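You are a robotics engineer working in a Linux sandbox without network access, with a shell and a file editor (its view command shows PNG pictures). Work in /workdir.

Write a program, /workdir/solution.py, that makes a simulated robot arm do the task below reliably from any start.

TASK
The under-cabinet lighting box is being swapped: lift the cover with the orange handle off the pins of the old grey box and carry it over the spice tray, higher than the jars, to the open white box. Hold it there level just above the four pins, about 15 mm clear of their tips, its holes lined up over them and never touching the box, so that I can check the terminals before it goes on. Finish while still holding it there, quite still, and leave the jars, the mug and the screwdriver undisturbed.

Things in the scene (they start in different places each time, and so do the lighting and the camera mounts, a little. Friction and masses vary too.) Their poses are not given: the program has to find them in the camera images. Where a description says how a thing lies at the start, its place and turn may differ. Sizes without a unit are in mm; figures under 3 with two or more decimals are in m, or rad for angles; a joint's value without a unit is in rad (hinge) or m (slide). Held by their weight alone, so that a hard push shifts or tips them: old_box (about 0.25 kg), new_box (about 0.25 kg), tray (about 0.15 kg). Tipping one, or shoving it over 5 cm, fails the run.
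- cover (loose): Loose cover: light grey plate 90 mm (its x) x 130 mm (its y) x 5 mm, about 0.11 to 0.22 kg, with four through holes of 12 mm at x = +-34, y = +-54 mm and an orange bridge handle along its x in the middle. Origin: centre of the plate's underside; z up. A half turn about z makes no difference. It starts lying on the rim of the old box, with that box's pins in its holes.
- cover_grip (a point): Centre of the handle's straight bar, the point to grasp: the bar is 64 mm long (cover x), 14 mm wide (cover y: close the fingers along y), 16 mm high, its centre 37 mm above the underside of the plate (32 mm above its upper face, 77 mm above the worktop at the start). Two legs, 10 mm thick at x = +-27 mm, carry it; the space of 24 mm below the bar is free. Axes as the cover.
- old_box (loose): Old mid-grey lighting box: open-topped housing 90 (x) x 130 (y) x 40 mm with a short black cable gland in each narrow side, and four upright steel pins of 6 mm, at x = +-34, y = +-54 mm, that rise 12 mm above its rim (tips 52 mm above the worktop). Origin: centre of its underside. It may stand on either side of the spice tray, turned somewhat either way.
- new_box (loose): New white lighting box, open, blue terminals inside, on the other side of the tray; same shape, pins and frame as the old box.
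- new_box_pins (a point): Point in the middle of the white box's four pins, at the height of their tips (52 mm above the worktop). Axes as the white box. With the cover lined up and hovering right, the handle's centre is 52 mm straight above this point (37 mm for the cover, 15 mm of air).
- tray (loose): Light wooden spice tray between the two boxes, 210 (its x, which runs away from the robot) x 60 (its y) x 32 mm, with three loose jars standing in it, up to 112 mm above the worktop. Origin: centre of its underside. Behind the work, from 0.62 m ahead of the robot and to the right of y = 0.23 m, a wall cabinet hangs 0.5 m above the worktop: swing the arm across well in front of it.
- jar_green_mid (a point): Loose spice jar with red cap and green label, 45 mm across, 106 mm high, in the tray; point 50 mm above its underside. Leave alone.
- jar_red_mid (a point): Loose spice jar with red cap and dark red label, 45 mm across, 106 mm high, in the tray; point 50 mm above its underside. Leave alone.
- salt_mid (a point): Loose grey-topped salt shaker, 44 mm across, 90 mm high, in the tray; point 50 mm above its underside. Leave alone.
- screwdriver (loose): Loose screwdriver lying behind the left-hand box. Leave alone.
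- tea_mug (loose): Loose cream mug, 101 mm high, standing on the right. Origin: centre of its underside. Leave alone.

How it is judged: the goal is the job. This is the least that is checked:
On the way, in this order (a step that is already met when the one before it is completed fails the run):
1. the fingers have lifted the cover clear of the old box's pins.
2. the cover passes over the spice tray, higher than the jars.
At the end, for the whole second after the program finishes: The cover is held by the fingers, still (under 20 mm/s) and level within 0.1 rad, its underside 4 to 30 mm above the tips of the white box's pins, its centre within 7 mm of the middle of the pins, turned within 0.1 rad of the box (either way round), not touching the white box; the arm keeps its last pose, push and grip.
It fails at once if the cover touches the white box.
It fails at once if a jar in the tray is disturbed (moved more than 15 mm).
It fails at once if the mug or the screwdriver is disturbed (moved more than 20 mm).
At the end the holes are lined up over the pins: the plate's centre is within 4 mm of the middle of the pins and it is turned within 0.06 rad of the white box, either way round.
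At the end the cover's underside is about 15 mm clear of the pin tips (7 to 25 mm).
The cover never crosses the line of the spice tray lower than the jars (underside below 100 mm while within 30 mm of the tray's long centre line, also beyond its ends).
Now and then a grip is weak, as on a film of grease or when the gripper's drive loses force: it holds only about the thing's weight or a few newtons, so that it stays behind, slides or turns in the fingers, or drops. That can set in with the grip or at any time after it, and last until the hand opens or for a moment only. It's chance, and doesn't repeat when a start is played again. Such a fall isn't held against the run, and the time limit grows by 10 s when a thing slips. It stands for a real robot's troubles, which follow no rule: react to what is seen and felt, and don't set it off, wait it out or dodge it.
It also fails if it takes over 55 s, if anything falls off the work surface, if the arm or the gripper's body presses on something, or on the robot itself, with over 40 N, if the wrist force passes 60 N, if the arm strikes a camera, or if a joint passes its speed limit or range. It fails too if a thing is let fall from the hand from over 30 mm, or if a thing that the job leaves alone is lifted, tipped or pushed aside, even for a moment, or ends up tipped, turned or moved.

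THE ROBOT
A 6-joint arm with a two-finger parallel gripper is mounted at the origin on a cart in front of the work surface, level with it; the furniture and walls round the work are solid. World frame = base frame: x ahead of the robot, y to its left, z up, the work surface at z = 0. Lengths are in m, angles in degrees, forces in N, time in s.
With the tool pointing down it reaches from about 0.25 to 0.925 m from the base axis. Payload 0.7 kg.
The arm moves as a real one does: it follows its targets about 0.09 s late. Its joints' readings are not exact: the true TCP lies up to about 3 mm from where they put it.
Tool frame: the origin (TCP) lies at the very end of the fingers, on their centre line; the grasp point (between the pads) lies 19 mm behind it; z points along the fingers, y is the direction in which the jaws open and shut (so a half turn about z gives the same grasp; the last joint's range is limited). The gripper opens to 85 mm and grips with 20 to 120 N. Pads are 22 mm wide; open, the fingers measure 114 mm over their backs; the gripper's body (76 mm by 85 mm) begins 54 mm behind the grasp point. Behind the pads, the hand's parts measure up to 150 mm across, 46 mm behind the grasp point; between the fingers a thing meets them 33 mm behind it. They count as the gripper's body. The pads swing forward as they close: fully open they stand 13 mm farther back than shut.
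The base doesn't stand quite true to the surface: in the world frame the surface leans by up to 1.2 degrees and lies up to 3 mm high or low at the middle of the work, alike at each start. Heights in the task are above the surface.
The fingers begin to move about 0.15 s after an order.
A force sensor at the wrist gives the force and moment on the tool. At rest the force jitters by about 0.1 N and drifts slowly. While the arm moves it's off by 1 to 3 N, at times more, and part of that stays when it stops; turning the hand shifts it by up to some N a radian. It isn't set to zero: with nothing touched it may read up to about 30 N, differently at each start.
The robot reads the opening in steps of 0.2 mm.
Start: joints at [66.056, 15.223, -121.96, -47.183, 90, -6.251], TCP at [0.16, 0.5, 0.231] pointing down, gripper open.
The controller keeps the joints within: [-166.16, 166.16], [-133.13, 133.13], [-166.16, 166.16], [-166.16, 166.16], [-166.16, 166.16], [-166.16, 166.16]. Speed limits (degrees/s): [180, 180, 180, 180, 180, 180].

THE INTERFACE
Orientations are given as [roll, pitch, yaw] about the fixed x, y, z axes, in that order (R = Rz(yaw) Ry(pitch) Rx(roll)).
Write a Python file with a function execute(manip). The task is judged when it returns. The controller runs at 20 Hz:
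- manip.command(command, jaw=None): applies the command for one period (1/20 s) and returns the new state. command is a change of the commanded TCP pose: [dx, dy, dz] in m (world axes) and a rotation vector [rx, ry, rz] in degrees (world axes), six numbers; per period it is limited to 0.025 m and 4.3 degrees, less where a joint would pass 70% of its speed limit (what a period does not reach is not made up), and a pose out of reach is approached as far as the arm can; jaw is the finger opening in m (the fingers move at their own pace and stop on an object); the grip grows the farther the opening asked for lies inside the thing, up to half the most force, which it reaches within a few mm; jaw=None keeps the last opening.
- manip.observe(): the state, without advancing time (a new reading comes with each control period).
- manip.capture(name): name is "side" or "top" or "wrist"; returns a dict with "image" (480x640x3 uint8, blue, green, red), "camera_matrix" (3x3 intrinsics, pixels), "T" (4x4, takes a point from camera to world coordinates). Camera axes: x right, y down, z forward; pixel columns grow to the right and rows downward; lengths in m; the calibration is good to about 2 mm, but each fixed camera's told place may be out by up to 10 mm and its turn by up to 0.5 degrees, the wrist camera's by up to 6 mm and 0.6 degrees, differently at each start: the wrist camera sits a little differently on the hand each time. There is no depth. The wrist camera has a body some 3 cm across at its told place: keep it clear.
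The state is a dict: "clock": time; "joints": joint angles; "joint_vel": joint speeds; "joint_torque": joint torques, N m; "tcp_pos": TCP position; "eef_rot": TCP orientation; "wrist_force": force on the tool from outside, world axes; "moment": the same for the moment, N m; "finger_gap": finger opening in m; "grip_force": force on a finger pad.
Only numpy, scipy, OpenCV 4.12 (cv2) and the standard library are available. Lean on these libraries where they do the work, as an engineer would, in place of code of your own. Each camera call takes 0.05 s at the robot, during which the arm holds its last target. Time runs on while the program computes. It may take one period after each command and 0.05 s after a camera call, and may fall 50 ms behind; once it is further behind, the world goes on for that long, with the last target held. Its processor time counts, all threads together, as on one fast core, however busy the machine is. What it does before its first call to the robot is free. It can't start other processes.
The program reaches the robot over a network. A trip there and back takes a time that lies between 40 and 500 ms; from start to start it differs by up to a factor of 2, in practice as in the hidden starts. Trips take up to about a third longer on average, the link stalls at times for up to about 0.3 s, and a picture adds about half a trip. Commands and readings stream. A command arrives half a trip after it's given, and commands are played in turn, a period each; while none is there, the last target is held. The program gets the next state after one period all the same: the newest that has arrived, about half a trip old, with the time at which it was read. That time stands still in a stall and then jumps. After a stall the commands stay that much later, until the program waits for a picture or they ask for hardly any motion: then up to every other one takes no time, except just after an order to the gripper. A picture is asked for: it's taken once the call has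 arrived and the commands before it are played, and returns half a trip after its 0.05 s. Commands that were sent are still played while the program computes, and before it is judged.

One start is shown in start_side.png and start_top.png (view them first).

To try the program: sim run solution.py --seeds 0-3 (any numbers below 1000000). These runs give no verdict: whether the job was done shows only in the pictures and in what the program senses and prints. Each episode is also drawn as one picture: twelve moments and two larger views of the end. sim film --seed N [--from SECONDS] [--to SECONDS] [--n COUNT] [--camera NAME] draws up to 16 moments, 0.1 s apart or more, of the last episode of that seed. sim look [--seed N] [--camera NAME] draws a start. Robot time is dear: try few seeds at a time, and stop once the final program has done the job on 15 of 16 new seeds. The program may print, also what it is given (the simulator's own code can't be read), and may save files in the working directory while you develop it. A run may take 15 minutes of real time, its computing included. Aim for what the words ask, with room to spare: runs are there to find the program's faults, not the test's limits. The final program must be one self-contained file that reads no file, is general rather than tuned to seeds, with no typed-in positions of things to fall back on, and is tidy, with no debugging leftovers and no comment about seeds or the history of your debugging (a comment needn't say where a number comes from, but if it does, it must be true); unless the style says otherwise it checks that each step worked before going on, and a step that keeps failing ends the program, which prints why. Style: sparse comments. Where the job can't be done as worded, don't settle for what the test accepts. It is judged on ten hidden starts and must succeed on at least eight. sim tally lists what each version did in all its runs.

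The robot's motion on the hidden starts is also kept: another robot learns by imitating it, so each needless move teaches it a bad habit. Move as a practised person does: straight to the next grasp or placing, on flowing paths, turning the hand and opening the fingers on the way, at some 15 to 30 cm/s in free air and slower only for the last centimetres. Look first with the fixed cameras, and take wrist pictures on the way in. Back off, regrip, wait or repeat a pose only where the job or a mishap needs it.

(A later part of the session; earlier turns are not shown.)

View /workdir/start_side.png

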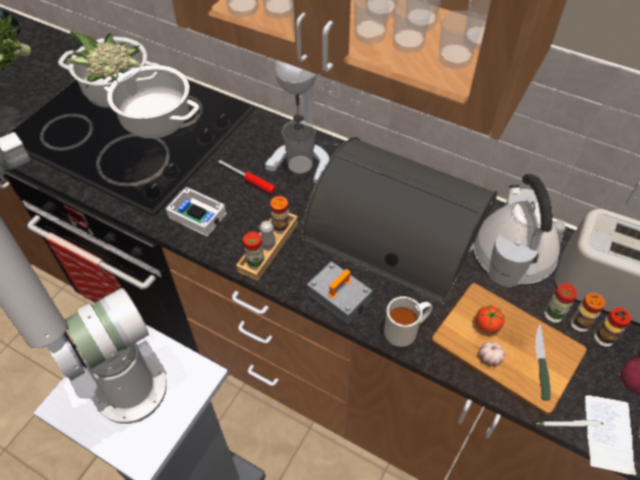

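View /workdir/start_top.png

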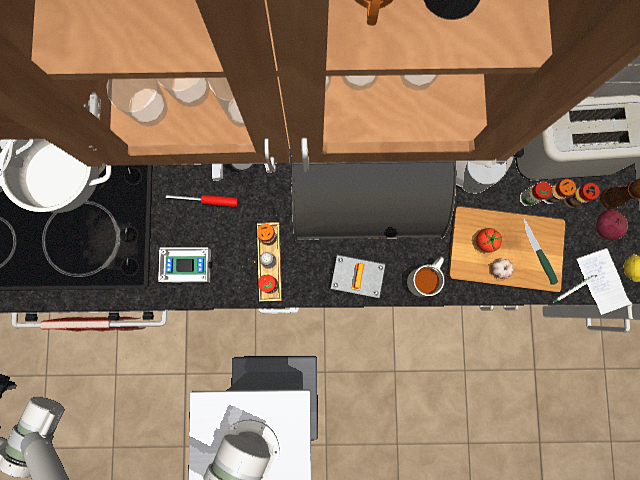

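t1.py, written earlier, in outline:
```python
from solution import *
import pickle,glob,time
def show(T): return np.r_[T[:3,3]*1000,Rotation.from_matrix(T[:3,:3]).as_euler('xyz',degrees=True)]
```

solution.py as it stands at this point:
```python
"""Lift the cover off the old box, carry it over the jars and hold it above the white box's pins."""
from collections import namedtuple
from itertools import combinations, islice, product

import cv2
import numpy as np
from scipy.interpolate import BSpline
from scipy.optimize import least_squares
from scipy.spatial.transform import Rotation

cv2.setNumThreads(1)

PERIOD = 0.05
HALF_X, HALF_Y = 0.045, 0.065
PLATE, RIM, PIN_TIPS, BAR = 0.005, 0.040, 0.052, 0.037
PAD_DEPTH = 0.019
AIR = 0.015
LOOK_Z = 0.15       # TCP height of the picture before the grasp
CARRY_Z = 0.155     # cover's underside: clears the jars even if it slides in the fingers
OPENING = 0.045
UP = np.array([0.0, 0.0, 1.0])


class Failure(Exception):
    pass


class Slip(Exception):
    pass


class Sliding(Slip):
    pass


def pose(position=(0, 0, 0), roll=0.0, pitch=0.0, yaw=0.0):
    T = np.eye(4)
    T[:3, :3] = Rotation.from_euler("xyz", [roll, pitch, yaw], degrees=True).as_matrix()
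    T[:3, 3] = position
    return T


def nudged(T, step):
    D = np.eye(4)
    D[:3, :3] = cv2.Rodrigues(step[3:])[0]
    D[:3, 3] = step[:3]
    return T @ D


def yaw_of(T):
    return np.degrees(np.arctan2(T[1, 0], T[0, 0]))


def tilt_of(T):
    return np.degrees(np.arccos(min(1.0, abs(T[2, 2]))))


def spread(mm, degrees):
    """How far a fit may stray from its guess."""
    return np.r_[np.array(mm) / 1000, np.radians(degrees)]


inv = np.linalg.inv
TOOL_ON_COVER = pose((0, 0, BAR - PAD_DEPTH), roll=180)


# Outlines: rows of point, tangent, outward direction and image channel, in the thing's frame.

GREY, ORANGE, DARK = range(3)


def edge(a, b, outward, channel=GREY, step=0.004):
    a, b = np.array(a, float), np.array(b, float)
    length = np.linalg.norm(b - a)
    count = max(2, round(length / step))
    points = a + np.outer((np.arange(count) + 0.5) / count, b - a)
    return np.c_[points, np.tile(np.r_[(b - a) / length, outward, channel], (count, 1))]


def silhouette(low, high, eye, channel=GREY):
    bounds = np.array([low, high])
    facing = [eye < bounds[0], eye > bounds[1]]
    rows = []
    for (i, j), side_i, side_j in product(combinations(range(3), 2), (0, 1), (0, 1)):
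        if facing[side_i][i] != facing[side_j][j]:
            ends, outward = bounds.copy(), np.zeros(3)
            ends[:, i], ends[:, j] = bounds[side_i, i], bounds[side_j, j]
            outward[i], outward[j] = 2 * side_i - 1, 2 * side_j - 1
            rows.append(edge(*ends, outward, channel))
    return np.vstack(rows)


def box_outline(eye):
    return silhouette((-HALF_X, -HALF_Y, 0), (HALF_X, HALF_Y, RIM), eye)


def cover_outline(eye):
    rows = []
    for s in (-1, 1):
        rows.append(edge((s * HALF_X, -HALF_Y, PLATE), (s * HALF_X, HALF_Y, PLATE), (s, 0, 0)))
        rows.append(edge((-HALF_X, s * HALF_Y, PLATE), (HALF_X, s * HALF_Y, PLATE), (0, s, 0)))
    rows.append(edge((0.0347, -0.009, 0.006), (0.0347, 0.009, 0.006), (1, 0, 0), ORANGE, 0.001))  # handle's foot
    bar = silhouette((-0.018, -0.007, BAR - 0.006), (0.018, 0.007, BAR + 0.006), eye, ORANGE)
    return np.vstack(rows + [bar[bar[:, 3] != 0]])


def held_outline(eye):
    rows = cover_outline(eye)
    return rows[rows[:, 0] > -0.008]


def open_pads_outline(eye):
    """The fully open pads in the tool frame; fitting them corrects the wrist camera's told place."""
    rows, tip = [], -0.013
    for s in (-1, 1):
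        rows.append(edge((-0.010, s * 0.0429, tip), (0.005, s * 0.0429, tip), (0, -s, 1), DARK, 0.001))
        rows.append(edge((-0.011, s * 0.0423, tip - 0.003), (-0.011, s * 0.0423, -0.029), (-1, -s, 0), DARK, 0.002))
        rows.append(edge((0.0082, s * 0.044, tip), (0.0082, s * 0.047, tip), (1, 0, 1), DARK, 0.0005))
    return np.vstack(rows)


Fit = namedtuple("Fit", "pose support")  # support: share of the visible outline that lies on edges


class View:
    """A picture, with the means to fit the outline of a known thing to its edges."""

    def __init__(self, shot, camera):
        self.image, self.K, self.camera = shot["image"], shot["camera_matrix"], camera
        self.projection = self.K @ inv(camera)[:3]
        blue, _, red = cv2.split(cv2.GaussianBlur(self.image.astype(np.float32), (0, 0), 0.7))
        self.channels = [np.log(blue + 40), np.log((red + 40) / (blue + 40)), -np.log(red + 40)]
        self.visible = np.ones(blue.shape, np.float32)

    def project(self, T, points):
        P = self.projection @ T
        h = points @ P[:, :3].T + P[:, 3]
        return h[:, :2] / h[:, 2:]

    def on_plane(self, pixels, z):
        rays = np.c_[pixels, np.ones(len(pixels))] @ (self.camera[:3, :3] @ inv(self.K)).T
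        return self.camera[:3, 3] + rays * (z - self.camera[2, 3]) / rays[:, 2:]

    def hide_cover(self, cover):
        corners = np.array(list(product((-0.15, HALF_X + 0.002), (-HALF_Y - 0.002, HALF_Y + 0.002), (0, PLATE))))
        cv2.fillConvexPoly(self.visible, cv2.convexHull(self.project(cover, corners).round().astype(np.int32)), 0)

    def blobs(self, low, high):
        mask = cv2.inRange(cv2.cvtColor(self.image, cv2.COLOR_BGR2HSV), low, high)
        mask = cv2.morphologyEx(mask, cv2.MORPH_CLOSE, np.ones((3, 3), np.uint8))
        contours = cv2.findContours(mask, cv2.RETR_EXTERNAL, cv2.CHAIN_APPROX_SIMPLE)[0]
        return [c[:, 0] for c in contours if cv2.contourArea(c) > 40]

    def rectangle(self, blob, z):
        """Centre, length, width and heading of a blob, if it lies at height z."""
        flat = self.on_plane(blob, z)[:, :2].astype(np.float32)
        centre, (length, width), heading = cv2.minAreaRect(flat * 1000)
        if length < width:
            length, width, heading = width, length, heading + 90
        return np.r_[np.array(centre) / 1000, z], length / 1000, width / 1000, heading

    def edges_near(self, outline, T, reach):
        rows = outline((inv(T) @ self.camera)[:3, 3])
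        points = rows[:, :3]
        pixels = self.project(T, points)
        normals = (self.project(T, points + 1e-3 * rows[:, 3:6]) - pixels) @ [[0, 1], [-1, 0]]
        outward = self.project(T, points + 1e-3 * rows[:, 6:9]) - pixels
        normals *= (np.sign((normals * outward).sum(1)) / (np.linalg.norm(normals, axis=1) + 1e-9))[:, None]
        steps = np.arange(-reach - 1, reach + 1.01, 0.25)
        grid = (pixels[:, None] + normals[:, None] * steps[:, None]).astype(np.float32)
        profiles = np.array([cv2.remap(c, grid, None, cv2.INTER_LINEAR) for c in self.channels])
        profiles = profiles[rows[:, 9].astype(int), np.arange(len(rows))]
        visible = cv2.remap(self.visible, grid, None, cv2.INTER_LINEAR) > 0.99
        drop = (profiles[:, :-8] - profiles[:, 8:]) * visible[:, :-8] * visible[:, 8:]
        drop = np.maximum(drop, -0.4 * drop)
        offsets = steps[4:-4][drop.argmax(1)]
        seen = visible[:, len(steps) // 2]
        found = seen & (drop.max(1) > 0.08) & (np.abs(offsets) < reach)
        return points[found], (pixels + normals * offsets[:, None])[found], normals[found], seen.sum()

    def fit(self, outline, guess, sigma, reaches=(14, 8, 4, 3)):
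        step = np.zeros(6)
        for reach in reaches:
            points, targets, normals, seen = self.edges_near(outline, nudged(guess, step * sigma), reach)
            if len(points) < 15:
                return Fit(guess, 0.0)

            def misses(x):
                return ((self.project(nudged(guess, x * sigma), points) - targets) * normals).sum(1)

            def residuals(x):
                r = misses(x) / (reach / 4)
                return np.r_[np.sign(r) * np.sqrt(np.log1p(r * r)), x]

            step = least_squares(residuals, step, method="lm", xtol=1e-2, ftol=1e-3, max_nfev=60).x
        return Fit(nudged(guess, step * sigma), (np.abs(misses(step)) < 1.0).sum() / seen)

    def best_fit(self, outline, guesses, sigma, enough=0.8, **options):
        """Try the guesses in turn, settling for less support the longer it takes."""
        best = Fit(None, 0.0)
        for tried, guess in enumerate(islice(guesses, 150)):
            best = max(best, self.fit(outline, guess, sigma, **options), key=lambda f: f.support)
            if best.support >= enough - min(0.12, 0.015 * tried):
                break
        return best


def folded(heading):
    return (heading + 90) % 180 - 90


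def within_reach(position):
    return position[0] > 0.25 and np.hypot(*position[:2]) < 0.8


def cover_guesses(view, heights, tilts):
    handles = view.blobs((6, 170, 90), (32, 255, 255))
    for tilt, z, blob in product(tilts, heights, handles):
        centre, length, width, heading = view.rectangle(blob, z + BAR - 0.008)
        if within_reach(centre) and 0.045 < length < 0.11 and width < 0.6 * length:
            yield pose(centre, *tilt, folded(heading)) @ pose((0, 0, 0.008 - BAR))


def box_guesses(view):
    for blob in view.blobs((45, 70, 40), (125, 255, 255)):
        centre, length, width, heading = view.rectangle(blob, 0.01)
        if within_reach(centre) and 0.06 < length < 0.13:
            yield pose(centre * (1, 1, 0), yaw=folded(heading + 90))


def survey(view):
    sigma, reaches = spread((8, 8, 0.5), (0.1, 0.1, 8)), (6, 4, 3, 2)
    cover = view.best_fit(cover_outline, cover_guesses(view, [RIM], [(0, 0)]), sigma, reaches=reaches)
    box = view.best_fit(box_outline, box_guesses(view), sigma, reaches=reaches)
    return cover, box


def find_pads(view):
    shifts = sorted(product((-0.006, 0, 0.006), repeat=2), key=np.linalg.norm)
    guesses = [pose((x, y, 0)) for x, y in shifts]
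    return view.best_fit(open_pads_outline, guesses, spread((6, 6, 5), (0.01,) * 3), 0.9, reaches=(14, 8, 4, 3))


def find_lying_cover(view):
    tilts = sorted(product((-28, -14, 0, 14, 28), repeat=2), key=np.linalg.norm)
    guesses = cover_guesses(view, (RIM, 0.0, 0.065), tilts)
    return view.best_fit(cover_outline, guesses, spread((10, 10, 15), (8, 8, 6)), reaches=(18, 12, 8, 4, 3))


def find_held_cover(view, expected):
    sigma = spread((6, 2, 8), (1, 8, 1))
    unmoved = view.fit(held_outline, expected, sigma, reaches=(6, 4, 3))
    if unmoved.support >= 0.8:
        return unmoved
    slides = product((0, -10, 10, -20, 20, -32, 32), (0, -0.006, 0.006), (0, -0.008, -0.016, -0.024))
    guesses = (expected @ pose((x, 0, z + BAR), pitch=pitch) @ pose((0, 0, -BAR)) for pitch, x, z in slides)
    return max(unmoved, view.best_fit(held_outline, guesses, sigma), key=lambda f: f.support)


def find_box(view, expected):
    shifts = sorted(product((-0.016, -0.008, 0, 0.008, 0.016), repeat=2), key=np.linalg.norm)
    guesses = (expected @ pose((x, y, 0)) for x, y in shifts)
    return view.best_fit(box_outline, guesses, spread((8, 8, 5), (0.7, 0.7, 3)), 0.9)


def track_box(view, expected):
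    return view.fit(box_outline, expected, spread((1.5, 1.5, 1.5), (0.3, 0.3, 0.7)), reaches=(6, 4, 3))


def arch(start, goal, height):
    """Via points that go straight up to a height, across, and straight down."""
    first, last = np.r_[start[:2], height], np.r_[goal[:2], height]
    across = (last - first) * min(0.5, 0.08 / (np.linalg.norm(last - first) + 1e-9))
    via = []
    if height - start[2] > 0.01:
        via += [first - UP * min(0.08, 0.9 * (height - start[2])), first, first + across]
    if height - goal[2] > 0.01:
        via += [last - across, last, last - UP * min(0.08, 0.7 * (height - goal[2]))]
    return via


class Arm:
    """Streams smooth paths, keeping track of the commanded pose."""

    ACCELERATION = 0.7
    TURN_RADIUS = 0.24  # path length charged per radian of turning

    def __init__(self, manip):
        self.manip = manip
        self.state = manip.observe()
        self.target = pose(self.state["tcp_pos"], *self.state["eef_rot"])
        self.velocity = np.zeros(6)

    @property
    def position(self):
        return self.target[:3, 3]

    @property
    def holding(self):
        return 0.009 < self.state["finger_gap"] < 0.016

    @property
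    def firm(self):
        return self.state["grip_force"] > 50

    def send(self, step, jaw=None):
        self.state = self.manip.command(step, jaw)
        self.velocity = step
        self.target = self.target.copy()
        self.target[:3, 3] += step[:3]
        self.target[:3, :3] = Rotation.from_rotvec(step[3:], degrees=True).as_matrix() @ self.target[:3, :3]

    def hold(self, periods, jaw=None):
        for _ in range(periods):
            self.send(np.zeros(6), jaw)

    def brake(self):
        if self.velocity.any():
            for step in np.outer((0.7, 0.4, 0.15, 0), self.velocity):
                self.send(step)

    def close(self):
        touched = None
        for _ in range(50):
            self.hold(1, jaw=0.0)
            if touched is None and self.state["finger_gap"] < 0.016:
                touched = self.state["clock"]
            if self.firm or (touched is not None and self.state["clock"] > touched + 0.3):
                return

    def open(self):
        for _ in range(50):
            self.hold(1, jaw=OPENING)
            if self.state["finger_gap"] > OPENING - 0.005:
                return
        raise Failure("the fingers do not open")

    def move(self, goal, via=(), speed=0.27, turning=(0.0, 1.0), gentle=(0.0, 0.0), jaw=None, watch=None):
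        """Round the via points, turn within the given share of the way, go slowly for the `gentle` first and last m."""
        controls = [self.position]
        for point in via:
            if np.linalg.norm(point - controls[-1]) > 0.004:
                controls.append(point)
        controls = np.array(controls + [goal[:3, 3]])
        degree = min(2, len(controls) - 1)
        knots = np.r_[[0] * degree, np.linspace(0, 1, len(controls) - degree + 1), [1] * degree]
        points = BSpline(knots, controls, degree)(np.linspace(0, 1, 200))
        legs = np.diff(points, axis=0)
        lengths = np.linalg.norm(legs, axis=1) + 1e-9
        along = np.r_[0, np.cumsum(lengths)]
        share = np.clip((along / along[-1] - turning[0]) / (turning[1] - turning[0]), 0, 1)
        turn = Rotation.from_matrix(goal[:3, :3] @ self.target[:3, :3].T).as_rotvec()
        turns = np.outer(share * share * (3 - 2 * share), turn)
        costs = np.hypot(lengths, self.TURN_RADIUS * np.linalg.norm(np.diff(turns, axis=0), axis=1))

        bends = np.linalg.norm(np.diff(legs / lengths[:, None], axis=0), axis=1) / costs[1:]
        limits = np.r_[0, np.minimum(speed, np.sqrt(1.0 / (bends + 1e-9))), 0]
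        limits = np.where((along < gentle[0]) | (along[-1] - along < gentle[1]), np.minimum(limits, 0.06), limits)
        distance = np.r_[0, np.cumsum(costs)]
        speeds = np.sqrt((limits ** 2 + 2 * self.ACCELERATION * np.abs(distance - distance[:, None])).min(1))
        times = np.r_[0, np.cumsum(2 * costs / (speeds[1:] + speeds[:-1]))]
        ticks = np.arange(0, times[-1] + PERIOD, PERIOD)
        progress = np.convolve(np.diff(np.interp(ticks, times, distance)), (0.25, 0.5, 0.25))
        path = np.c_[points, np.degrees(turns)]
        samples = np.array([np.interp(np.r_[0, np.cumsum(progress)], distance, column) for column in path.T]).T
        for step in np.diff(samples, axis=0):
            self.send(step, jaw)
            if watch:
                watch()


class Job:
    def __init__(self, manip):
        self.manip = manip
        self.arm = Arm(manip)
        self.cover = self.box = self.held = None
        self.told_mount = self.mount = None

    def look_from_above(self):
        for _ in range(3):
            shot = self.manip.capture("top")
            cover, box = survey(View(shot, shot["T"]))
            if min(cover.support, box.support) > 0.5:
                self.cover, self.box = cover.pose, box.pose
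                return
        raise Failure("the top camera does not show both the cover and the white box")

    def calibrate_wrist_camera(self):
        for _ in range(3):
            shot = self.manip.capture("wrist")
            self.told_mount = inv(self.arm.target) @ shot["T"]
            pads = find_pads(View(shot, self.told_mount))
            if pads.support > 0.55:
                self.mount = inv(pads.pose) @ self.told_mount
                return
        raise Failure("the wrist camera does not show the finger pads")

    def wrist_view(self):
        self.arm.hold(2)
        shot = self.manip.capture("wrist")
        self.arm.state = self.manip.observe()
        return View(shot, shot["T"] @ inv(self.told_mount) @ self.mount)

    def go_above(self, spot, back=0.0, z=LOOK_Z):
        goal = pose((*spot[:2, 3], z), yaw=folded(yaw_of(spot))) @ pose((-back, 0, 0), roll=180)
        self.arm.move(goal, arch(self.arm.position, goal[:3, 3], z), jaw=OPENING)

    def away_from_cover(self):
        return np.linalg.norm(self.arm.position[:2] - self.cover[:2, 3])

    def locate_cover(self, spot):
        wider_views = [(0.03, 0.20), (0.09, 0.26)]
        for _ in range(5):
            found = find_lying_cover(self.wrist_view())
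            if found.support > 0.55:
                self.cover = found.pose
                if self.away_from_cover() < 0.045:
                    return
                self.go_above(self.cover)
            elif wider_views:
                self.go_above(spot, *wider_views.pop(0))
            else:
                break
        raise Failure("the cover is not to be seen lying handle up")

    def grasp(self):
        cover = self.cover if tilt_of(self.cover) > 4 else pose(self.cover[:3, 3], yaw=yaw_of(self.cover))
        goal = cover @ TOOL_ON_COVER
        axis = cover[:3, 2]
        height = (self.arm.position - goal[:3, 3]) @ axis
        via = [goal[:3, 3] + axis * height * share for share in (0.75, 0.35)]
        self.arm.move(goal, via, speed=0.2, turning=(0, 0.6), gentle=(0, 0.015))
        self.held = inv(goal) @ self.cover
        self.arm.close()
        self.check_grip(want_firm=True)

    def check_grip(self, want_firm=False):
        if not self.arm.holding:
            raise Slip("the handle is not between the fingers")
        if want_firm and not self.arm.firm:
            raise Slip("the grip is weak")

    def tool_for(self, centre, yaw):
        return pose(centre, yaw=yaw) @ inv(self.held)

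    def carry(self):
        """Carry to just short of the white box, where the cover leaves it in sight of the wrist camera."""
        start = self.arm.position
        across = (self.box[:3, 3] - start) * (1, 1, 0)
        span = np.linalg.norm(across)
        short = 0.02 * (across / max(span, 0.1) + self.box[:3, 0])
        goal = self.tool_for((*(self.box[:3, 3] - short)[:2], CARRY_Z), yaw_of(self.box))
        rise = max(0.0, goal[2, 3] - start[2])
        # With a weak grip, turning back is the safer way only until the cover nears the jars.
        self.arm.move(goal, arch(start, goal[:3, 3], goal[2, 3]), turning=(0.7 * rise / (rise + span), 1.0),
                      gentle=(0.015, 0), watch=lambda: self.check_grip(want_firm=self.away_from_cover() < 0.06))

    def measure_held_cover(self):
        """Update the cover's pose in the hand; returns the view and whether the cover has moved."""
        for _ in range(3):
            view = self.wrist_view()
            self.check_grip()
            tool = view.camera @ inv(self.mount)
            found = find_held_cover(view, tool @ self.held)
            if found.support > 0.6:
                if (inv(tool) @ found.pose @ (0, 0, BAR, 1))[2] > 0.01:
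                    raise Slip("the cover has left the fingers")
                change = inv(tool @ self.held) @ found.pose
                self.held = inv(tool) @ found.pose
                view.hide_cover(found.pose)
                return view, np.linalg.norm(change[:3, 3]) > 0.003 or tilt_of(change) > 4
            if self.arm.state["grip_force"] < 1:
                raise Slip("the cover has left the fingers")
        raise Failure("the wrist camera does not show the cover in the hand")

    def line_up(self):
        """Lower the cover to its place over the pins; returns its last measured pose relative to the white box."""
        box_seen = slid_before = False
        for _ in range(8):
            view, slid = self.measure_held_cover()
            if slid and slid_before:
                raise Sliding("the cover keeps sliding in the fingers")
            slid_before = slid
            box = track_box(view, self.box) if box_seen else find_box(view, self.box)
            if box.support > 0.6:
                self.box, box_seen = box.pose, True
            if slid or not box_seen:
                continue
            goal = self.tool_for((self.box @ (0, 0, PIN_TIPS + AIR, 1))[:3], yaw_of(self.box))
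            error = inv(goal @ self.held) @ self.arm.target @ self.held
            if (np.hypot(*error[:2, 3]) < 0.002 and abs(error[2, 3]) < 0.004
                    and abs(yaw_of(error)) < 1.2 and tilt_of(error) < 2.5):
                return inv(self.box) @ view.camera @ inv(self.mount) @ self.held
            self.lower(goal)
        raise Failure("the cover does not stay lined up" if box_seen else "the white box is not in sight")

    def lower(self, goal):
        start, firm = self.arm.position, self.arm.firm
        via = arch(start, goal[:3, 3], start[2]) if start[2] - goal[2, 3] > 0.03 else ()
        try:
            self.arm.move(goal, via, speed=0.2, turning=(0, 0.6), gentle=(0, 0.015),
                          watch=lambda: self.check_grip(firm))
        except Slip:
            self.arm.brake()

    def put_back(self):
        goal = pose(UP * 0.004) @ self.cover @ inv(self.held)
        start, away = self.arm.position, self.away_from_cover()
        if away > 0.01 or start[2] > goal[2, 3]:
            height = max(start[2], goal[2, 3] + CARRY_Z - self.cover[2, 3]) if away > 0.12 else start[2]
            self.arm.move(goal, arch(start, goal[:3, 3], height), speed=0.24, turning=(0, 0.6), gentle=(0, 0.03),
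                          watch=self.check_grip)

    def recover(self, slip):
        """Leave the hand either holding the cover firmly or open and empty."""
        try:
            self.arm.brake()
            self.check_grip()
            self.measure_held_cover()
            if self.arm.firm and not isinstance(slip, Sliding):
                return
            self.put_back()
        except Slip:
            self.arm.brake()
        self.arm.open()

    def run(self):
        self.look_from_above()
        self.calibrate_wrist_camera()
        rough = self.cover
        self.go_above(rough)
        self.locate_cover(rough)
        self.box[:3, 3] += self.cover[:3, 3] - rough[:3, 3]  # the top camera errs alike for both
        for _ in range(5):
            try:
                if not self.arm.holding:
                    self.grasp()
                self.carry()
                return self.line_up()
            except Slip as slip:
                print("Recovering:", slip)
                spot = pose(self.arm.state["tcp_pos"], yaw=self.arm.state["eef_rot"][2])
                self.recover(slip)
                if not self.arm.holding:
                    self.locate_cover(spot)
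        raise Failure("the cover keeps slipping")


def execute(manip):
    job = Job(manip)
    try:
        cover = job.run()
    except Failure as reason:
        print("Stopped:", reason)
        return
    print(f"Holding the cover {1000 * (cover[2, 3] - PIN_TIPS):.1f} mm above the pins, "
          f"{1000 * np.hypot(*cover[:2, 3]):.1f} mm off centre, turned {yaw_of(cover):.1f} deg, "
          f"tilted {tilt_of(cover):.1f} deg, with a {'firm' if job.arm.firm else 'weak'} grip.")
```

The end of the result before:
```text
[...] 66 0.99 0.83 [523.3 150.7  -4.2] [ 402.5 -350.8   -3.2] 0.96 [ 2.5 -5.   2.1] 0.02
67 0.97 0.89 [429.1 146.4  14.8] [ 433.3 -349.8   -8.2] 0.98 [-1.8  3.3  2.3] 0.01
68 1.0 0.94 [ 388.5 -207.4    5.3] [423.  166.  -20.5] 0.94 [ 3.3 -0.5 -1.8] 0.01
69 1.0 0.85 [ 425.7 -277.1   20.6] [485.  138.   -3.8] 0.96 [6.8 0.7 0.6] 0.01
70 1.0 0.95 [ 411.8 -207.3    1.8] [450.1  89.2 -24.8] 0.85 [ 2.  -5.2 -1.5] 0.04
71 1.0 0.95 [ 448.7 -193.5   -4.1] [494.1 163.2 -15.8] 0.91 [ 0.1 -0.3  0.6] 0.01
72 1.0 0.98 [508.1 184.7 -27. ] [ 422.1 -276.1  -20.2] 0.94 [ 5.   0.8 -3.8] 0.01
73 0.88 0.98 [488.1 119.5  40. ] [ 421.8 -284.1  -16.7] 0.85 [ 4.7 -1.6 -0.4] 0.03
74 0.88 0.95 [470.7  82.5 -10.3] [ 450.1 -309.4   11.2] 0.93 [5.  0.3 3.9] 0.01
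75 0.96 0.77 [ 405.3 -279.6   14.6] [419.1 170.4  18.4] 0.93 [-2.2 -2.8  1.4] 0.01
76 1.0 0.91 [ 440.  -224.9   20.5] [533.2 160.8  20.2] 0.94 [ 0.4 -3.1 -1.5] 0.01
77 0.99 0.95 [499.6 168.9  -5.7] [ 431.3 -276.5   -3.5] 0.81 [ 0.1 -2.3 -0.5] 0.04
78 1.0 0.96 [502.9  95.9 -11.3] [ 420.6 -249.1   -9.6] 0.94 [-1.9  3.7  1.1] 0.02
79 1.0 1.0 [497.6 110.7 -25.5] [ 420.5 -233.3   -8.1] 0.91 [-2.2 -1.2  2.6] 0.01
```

```bash
cd /workdir; cat > t8.py <<'E'
from t1 import *
c=pickle.load(open('data/p0_0.pkl','rb'))['top'];ims=[]
for s in (42,27,54,75,12,21):
    v=View(dict(c,image=cv2.imread(f'tops/{s}.png')),c['T']);a,b=survey(v)
    u=v.project(b.pose,np.zeros((1,3)))[0].astype(int)-40
    im=cv2.resize(v.image[u[1]:u[1]+80,u[0]:u[0]+80],None,fx=7,fy=7,interpolation=cv2.INTER_NEAREST)
    for p in v.project(b.pose,box_outline((inv(b.pose)@v.camera)[:3,3])[:,:3]): cv2.circle(im,tuple(((p-u+.5)*7).astype(int)),2,(255,0,255),-1)
    ims.append(im)
cv2.imwrite('pics/a.png',np.vstack([np.hstack(ims[:3]),np.hstack(ims[3:])]))
E
python3 t8.py
```

View /workdir/pics/a.png

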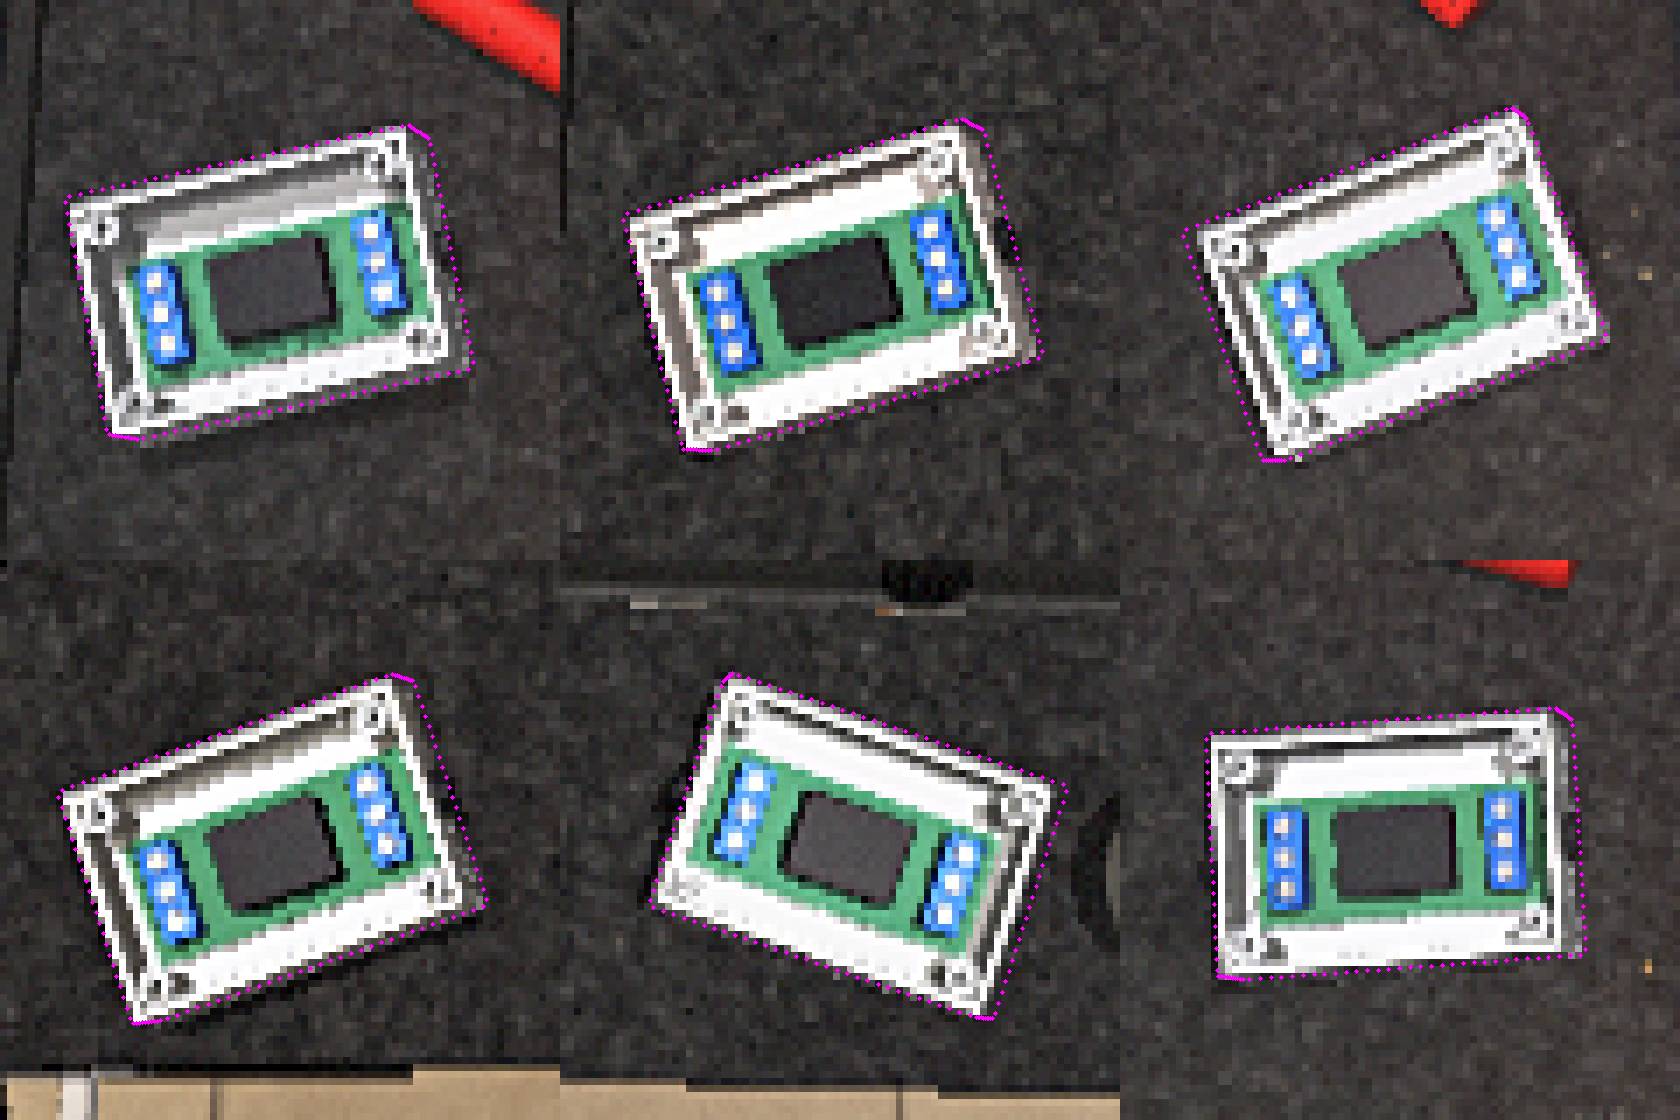

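```bash
cd /workdir; python3 - <<'E'
s=open('solution.py').read()
s=s.replace("if min(cover.support, box.support) > 0.5:","if cover.support > 0.55 and box.support > 0.35:")
s=s.replace('''        short = 0.02 * (across / max(span, 0.1) + self.box[:3, 0])
''','''        short = self.box[:3, :2] @ (0.028, np.clip(across @ self.box[:3, 1], -0.02, 0.02))
''')
s=s.replace("where the cover leaves it in sight of the wrist camera","where the wrist camera looks straight down past its far rim")
s=s.replace("(0.3, 0.3, 0.7)), reaches=(6, 4, 3))","(0.3, 0.3, 0.7)), reaches=(5, 3, 3))")
open('solution.py','w').write(s)
E
awk 'length>120' solution.py; sim run solution.py --seeds 100-107
```

```text
seed 100: ran (11.3 s)
  peaks (forces smoothed over 0.04 s; joint_speed as a share of its limit): {'wrist_N': 2.99, 'joint_speed': 0.25}
  printed:
    Holding the cover 16.9 mm above the pins, 1.1 mm off centre, turned -0.1 deg, tilted 0.6 deg, with a firm grip.
seed 101: ran (11.22 s)
  peaks (forces smoothed over 0.04 s; joint_speed as a share of its limit): {'wrist_N': 3.55, 'joint_speed': 0.25}
  printed:
    Holding the cover 16.6 mm above the pins, 0.6 mm off centre, turned 0.2 deg, tilted 0.4 deg, with a firm grip.
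seed 102: ran (11.68 s)
  peaks (forces smoothed over 0.04 s; joint_speed as a share of its limit): {'wrist_N': 3.98, 'joint_speed': 0.24}
  printed:
    Holding the cover 16.4 mm above the pins, 0.7 mm off centre, turned -0.1 deg, tilted 0.9 deg, with a firm grip.
seed 103: ran (10.87 s)
  peaks (forces smoothed over 0.04 s; joint_speed as a share of its limit): {'wrist_N': 3.63, 'joint_speed': 0.27}
  printed:
    Holding the cover 16.5 mm above the pins, 0.5 mm off centre, turned 0.1 deg, tilted 0.2 deg, with a firm grip.
seed 104: ran (12.77 s)
  peaks (forces smoothed over 0.04 s; joint_speed as a share of its limit): {'wrist_N': 3.17, 'joint_speed': 0.24}
  printed:
    Holding the cover 15.9 mm above the pins, 1.0 mm off centre, turned 0.0 deg, tilted 0.1 deg, with a firm grip.
seed 105: ran (11.17 s)
  peaks (forces smoothed over 0.04 s; joint_speed as a share of its limit): {'wrist_N': 3.68, 'joint_speed': 0.31}
  printed:
    Holding the cover 16.5 mm above the pins, 1.2 mm off centre, turned 0.1 deg, tilted 0.7 deg, with a firm grip.
seed 106: ran (11.27 s)
  peaks (forces smoothed over 0.04 s; joint_speed as a share of its limit): {'wrist_N': 3.39, 'joint_speed': 0.25}
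  printed:
    Holding the cover 17.0 mm above the pins, 0.6 mm off centre, turned -0.1 deg, tilted 1.2 deg, with a firm grip.
seed 107: ran (11.9 s)
  peaks (forces smoothed over 0.04 s; joint_speed as a share of its limit): {'wrist_N': 3.86, 'joint_speed': 0.26}
  printed:
    Holding the cover 16.8 mm above the pins, 2.0 mm off centre, turned -0.2 deg, tilted 0.4 deg, with a firm grip.
seed 100 drawn, picture: /workdir/pics/film_33_100.png
seed 101 drawn, picture: /workdir/pics/film_33_101.png
seed 102 drawn, picture: /workdir/pics/film_33_102.png
seed 103 drawn, picture: /workdir/pics/film_33_103.png
seed 104 drawn, picture: /workdir/pics/film_33_104.png
seed 105 drawn, picture: /workdir/pics/film_33_105.png
seed 106 drawn, picture: /workdir/pics/film_33_106.png
seed 107 drawn, picture: /workdir/pics/film_33_107.png
8 run
```

```bash
cd /workdir; sim run solution.py --seeds 108-115 | grep -v drawn; sim tally | tail -4; python3 - <<'E'
import cv2,glob,numpy as np
ims=[]
for s in range(100,116):
    im=cv2.imread(sorted(glob.glob(f'pics/film_*_{s}.png'))[-1])
    a=im[675+120:675+300,100:520]; b=cv2.resize(im[675+170:675+305,700:1060],(480,180))
    t=np.hstack([a,b]);cv2.putText(t,str(s),(5,20),0,.7,(0,255,255),2);ims.append(t)
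cv2.imwrite('pics/a.png',np.vstack([np.hstack(ims[i:i+2]) for i in range(0,16,2)]))
E
```

View /workdir/pics/a.png

```text
seed 108: ran (12.23 s)
  peaks (forces smoothed over 0.04 s; joint_speed as a share of its limit): {'wrist_N': 3.71, 'joint_speed': 0.24}
  printed:
    Holding the cover 16.8 mm above the pins, 1.1 mm off centre, turned -0.2 deg, tilted 0.6 deg, with a firm grip.
seed 109: ran (10.94 s)
  peaks (forces smoothed over 0.04 s; joint_speed as a share of its limit): {'wrist_N': 3.3, 'joint_speed': 0.31}
  printed:
    Holding the cover 16.6 mm above the pins, 0.8 mm off centre, turned 0.2 deg, tilted 0.1 deg, with a firm grip.
seed 110: ran (14.39 s, 0.05 s of it while the program computed)
  peaks (forces smoothed over 0.04 s; joint_speed as a share of its limit): {'wrist_N': 3.42, 'joint_speed': 0.27}
  printed:
    Recovering: the grip is weak
    Holding the cover 17.0 mm above the pins, 1.0 mm off centre, turned -0.1 deg, tilted 0.4 deg, with a firm grip.
seed 111: ran (13.73 s, 0.07 s of it while the program computed)
  peaks (forces smoothed over 0.04 s; joint_speed as a share of its limit): {'wrist_N': 4.04, 'joint_speed': 0.3}
  printed:
    Recovering: the grip is weak
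    Holding the cover 17.3 mm above the pins, 1.3 mm off centre, turned -0.1 deg, tilted 0.5 deg, with a firm grip.
seed 112: ran (12.34 s)
  peaks (forces smoothed over 0.04 s; joint_speed as a share of its limit): {'wrist_N': 3.0, 'joint_speed': 0.26}
  printed:
    Holding the cover 16.5 mm above the pins, 0.9 mm off centre, turned -0.1 deg, tilted 0.1 deg, with a firm grip.
seed 113: ran (12.51 s)
  peaks (forces smoothed over 0.04 s; joint_speed as a share of its limit): {'wrist_N': 3.59, 'joint_speed': 0.23}
  printed:
    Holding the cover 15.6 mm above the pins, 0.5 mm off centre, turned 0.1 deg, tilted 0.1 deg, with a firm grip.
seed 114: ran (11.02 s)
  peaks (forces smoothed over 0.04 s; joint_speed as a share of its limit): {'wrist_N': 3.47, 'joint_speed': 0.28}
  printed:
    Holding the cover 17.6 mm above the pins, 1.2 mm off centre, turned 0.1 deg, tilted 0.4 deg, with a firm grip.
seed 115: ran (12.48 s)
  peaks (forces smoothed over 0.04 s; joint_speed as a share of its limit): {'wrist_N': 3.9, 'joint_speed': 0.23}
  printed:
    Holding the cover 16.1 mm above the pins, 2.2 mm off centre, turned 0.2 deg, tilted 0.1 deg, with a firm grip.
8 run
version 8, dev.py: 4 runs, on seeds 20,22-24; peak wrist force 4 N, highest fall 66 mm, largest shift of a thing to be left alone 0 mm
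version 9, dev.py: 2 runs, on seeds 25-26; peak wrist force 6 N, highest fall 0 mm, largest shift of a thing to be left alone 0 mm
version 10, dev.py: 1 runs, on seeds 27; peak wrist force 3 N, highest fall 1 mm, largest shift of a thing to be left alone 0 mm
version 11, solution.py as it stands: 16 runs, on seeds 100-115; peak wrist force 4 N, highest fall 1 mm, largest shift of a thing to be left alone 0 mm
```

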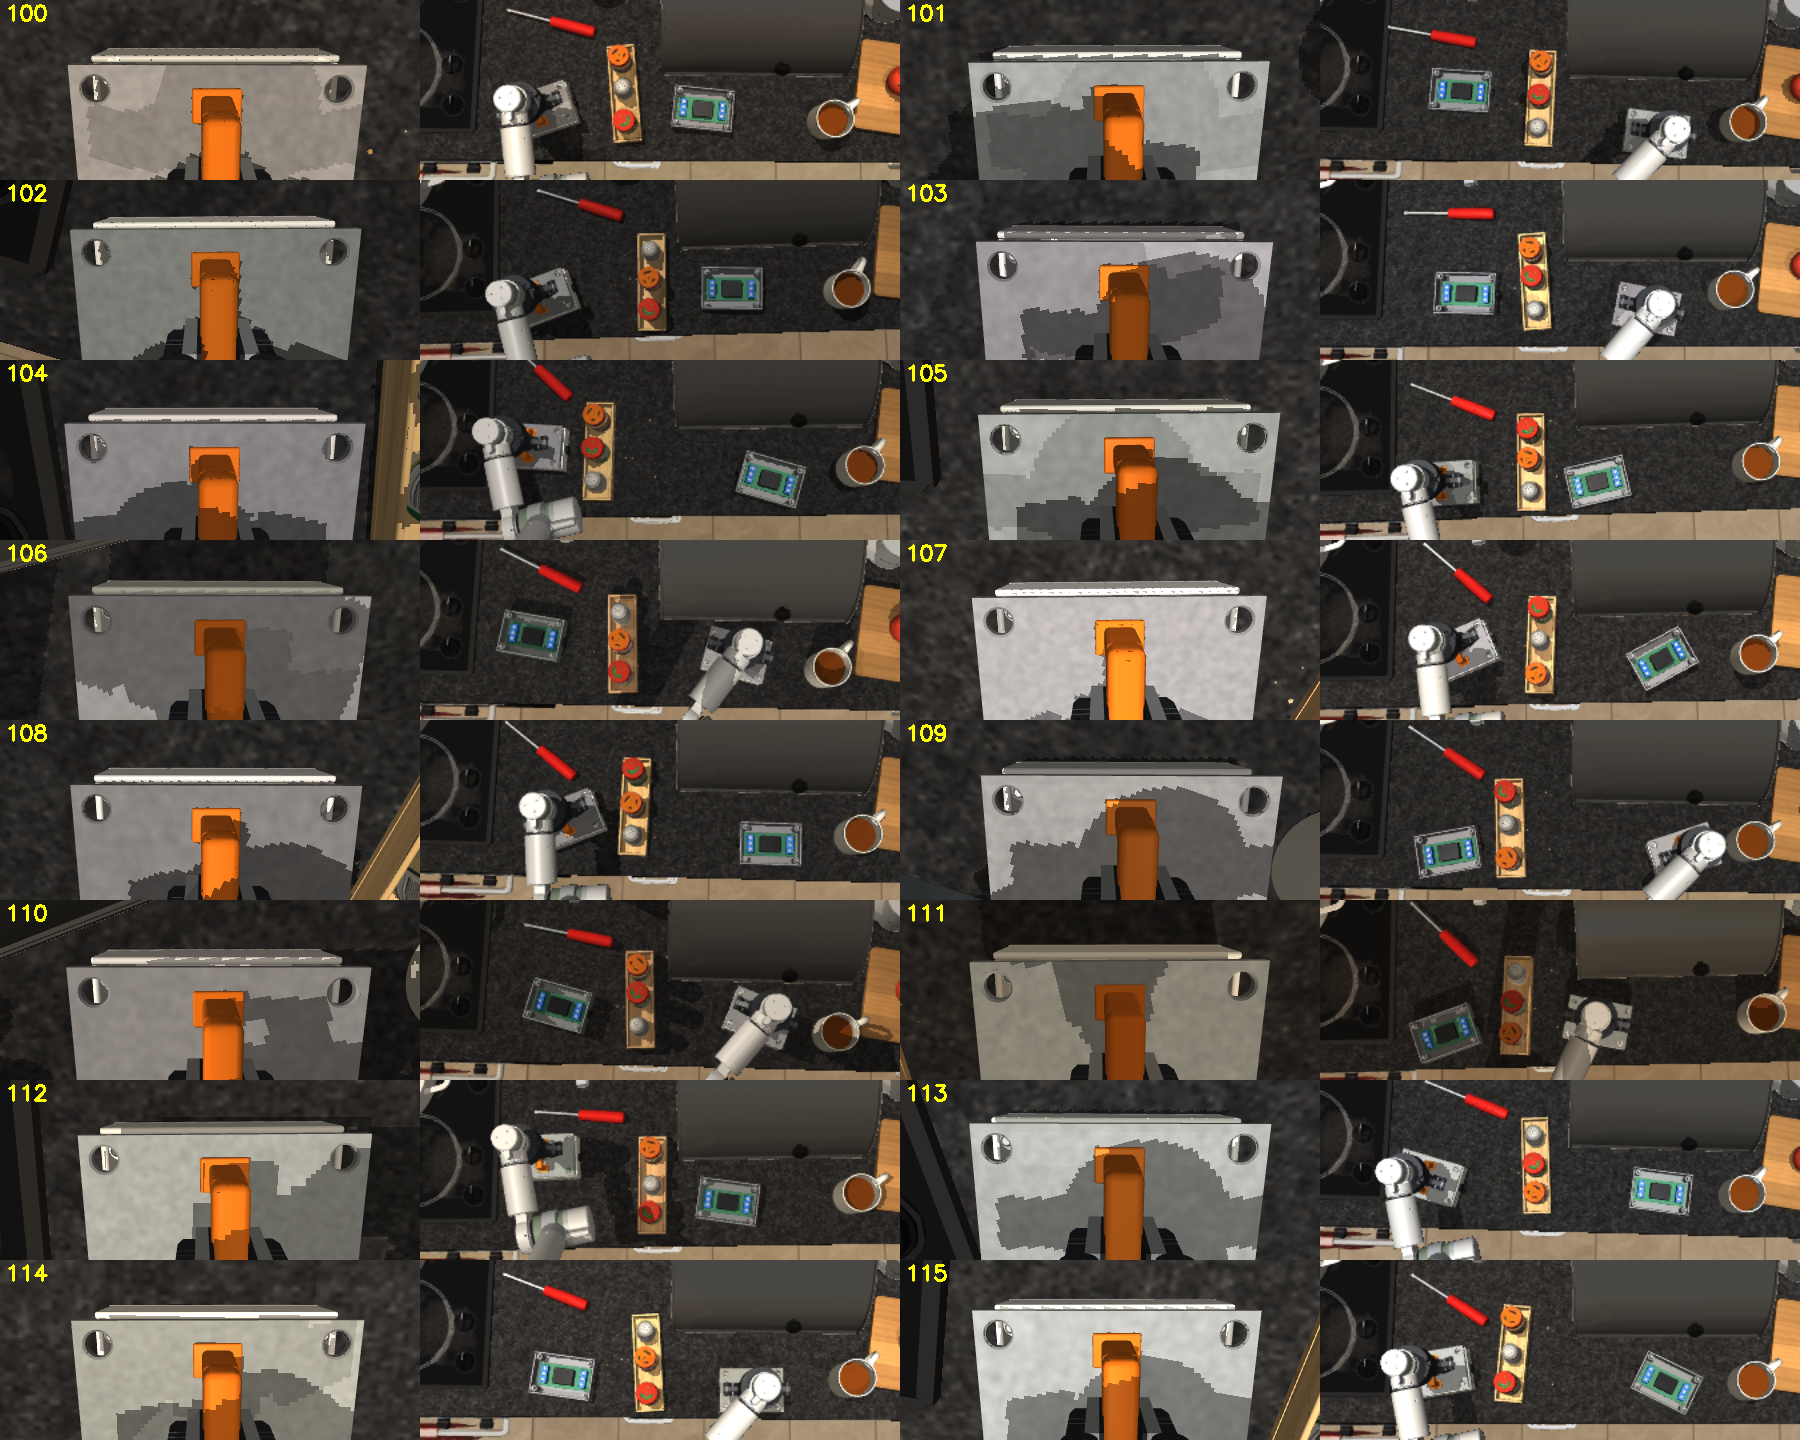

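```bash
cd /workdir; sim tally; ls pics/film_*_110.png; cp $(ls pics/film_*_110.png | tail -1) pics/a.png; grep -n "print\|open(" solution.py
```

View /workdir/pics/a.png

```text
version 1, probe0.py: 2 runs, on seeds 0-1; peak wrist force 0 N, highest fall 0 mm, largest shift of a thing to be left alone 0 mm
version 2, probe1.py: 2 runs, on seeds 0-1; peak wrist force 6 N, highest fall 0 mm, largest shift of a thing to be left alone 0 mm
version 3, probe2.py: 1 runs, on seeds 5; peak wrist force 2 N, highest fall 0 mm, largest shift of a thing to be left alone 0 mm
version 4, dev.py: 6 runs, on seeds 10-15; peak wrist force 4 N, highest fall 0 mm, largest shift of a thing to be left alone 0 mm
version 5, dev.py: 2 runs, on seeds 16-17; peak wrist force 7 N, highest fall 0 mm, largest shift of a thing to be left alone 0 mm
version 6, dev.py: 1 runs, on seeds 10; peak wrist force 4 N, highest fall 0 mm, largest shift of a thing to be left alone 0 mm
version 7, dev.py: 4 runs, on seeds 18-21; peak wrist force 4 N, highest fall 57 mm, largest shift of a thing to be left alone 6 mm
version 8, dev.py: 4 runs, on seeds 20,22-24; peak wrist force 4 N, highest fall 66 mm, largest shift of a thing to be left alone 0 mm
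version 9, dev.py: 2 runs, on seeds 25-26; peak wrist force 6 N, highest fall 0 mm, largest shift of a thing to be left alone 0 mm
version 10, dev.py: 1 runs, on seeds 27; peak wrist force 3 N, highest fall 1 mm, largest shift of a thing to be left alone 0 mm
version 11, solution.py as it stands: 16 runs, on seeds 100-115; peak wrist force 4 N, highest fall 1 mm, largest shift of a thing to be left alone 0 mm
pics/film_41_110.png
331:    def open(self):
525:        self.arm.open()
541:                print("Recovering:", slip)
554:        print("Stopped:", reason)
556:    print(f"Holding the cover {1000 * (cover[2, 3] - PIN_TIPS):.1f} mm above the pins, "
```

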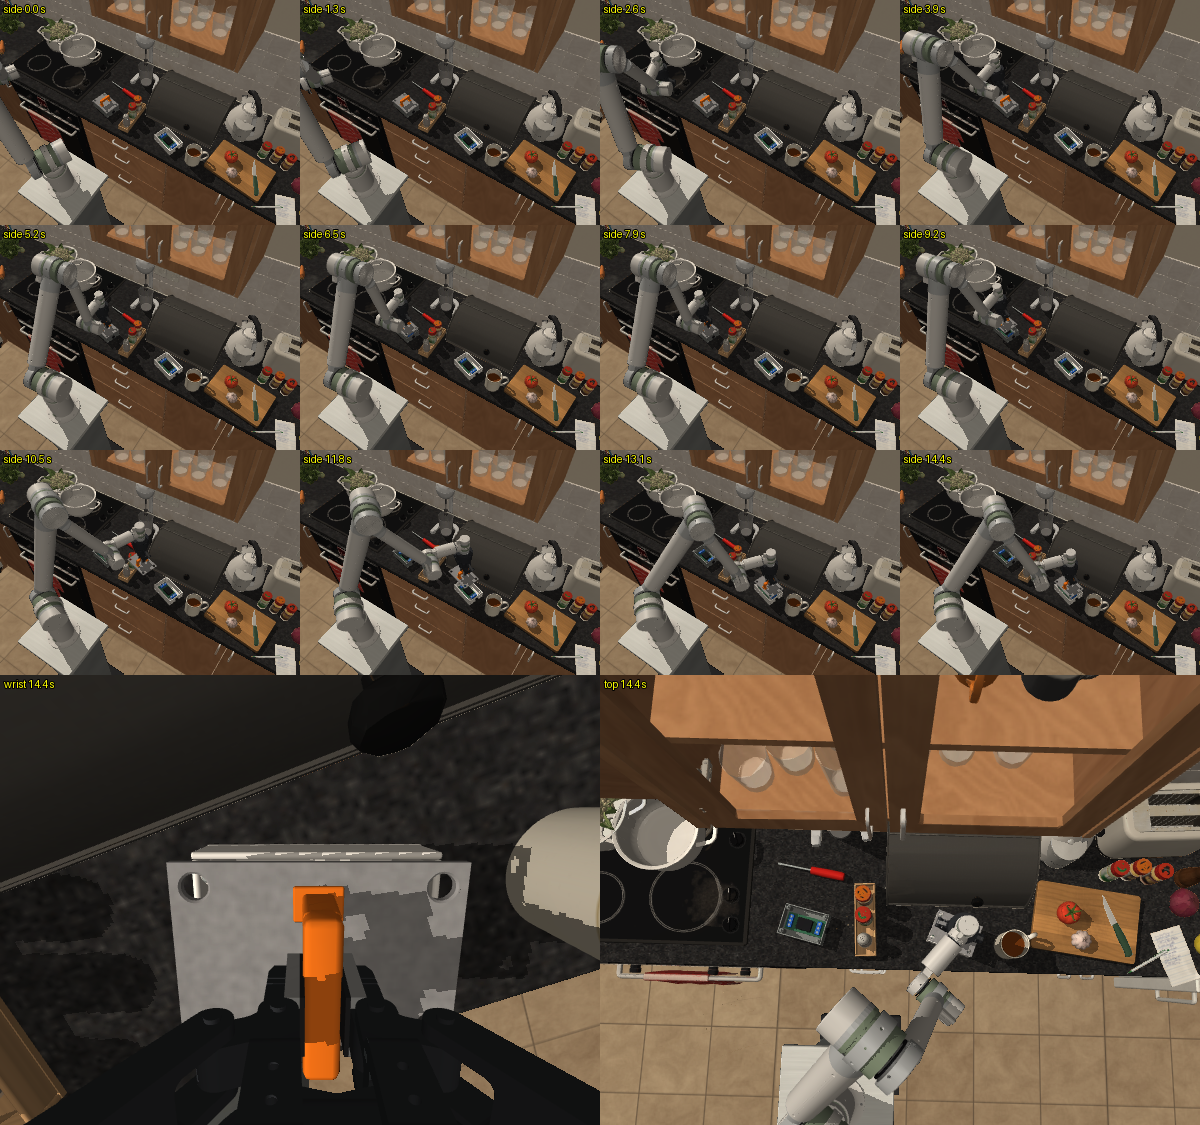

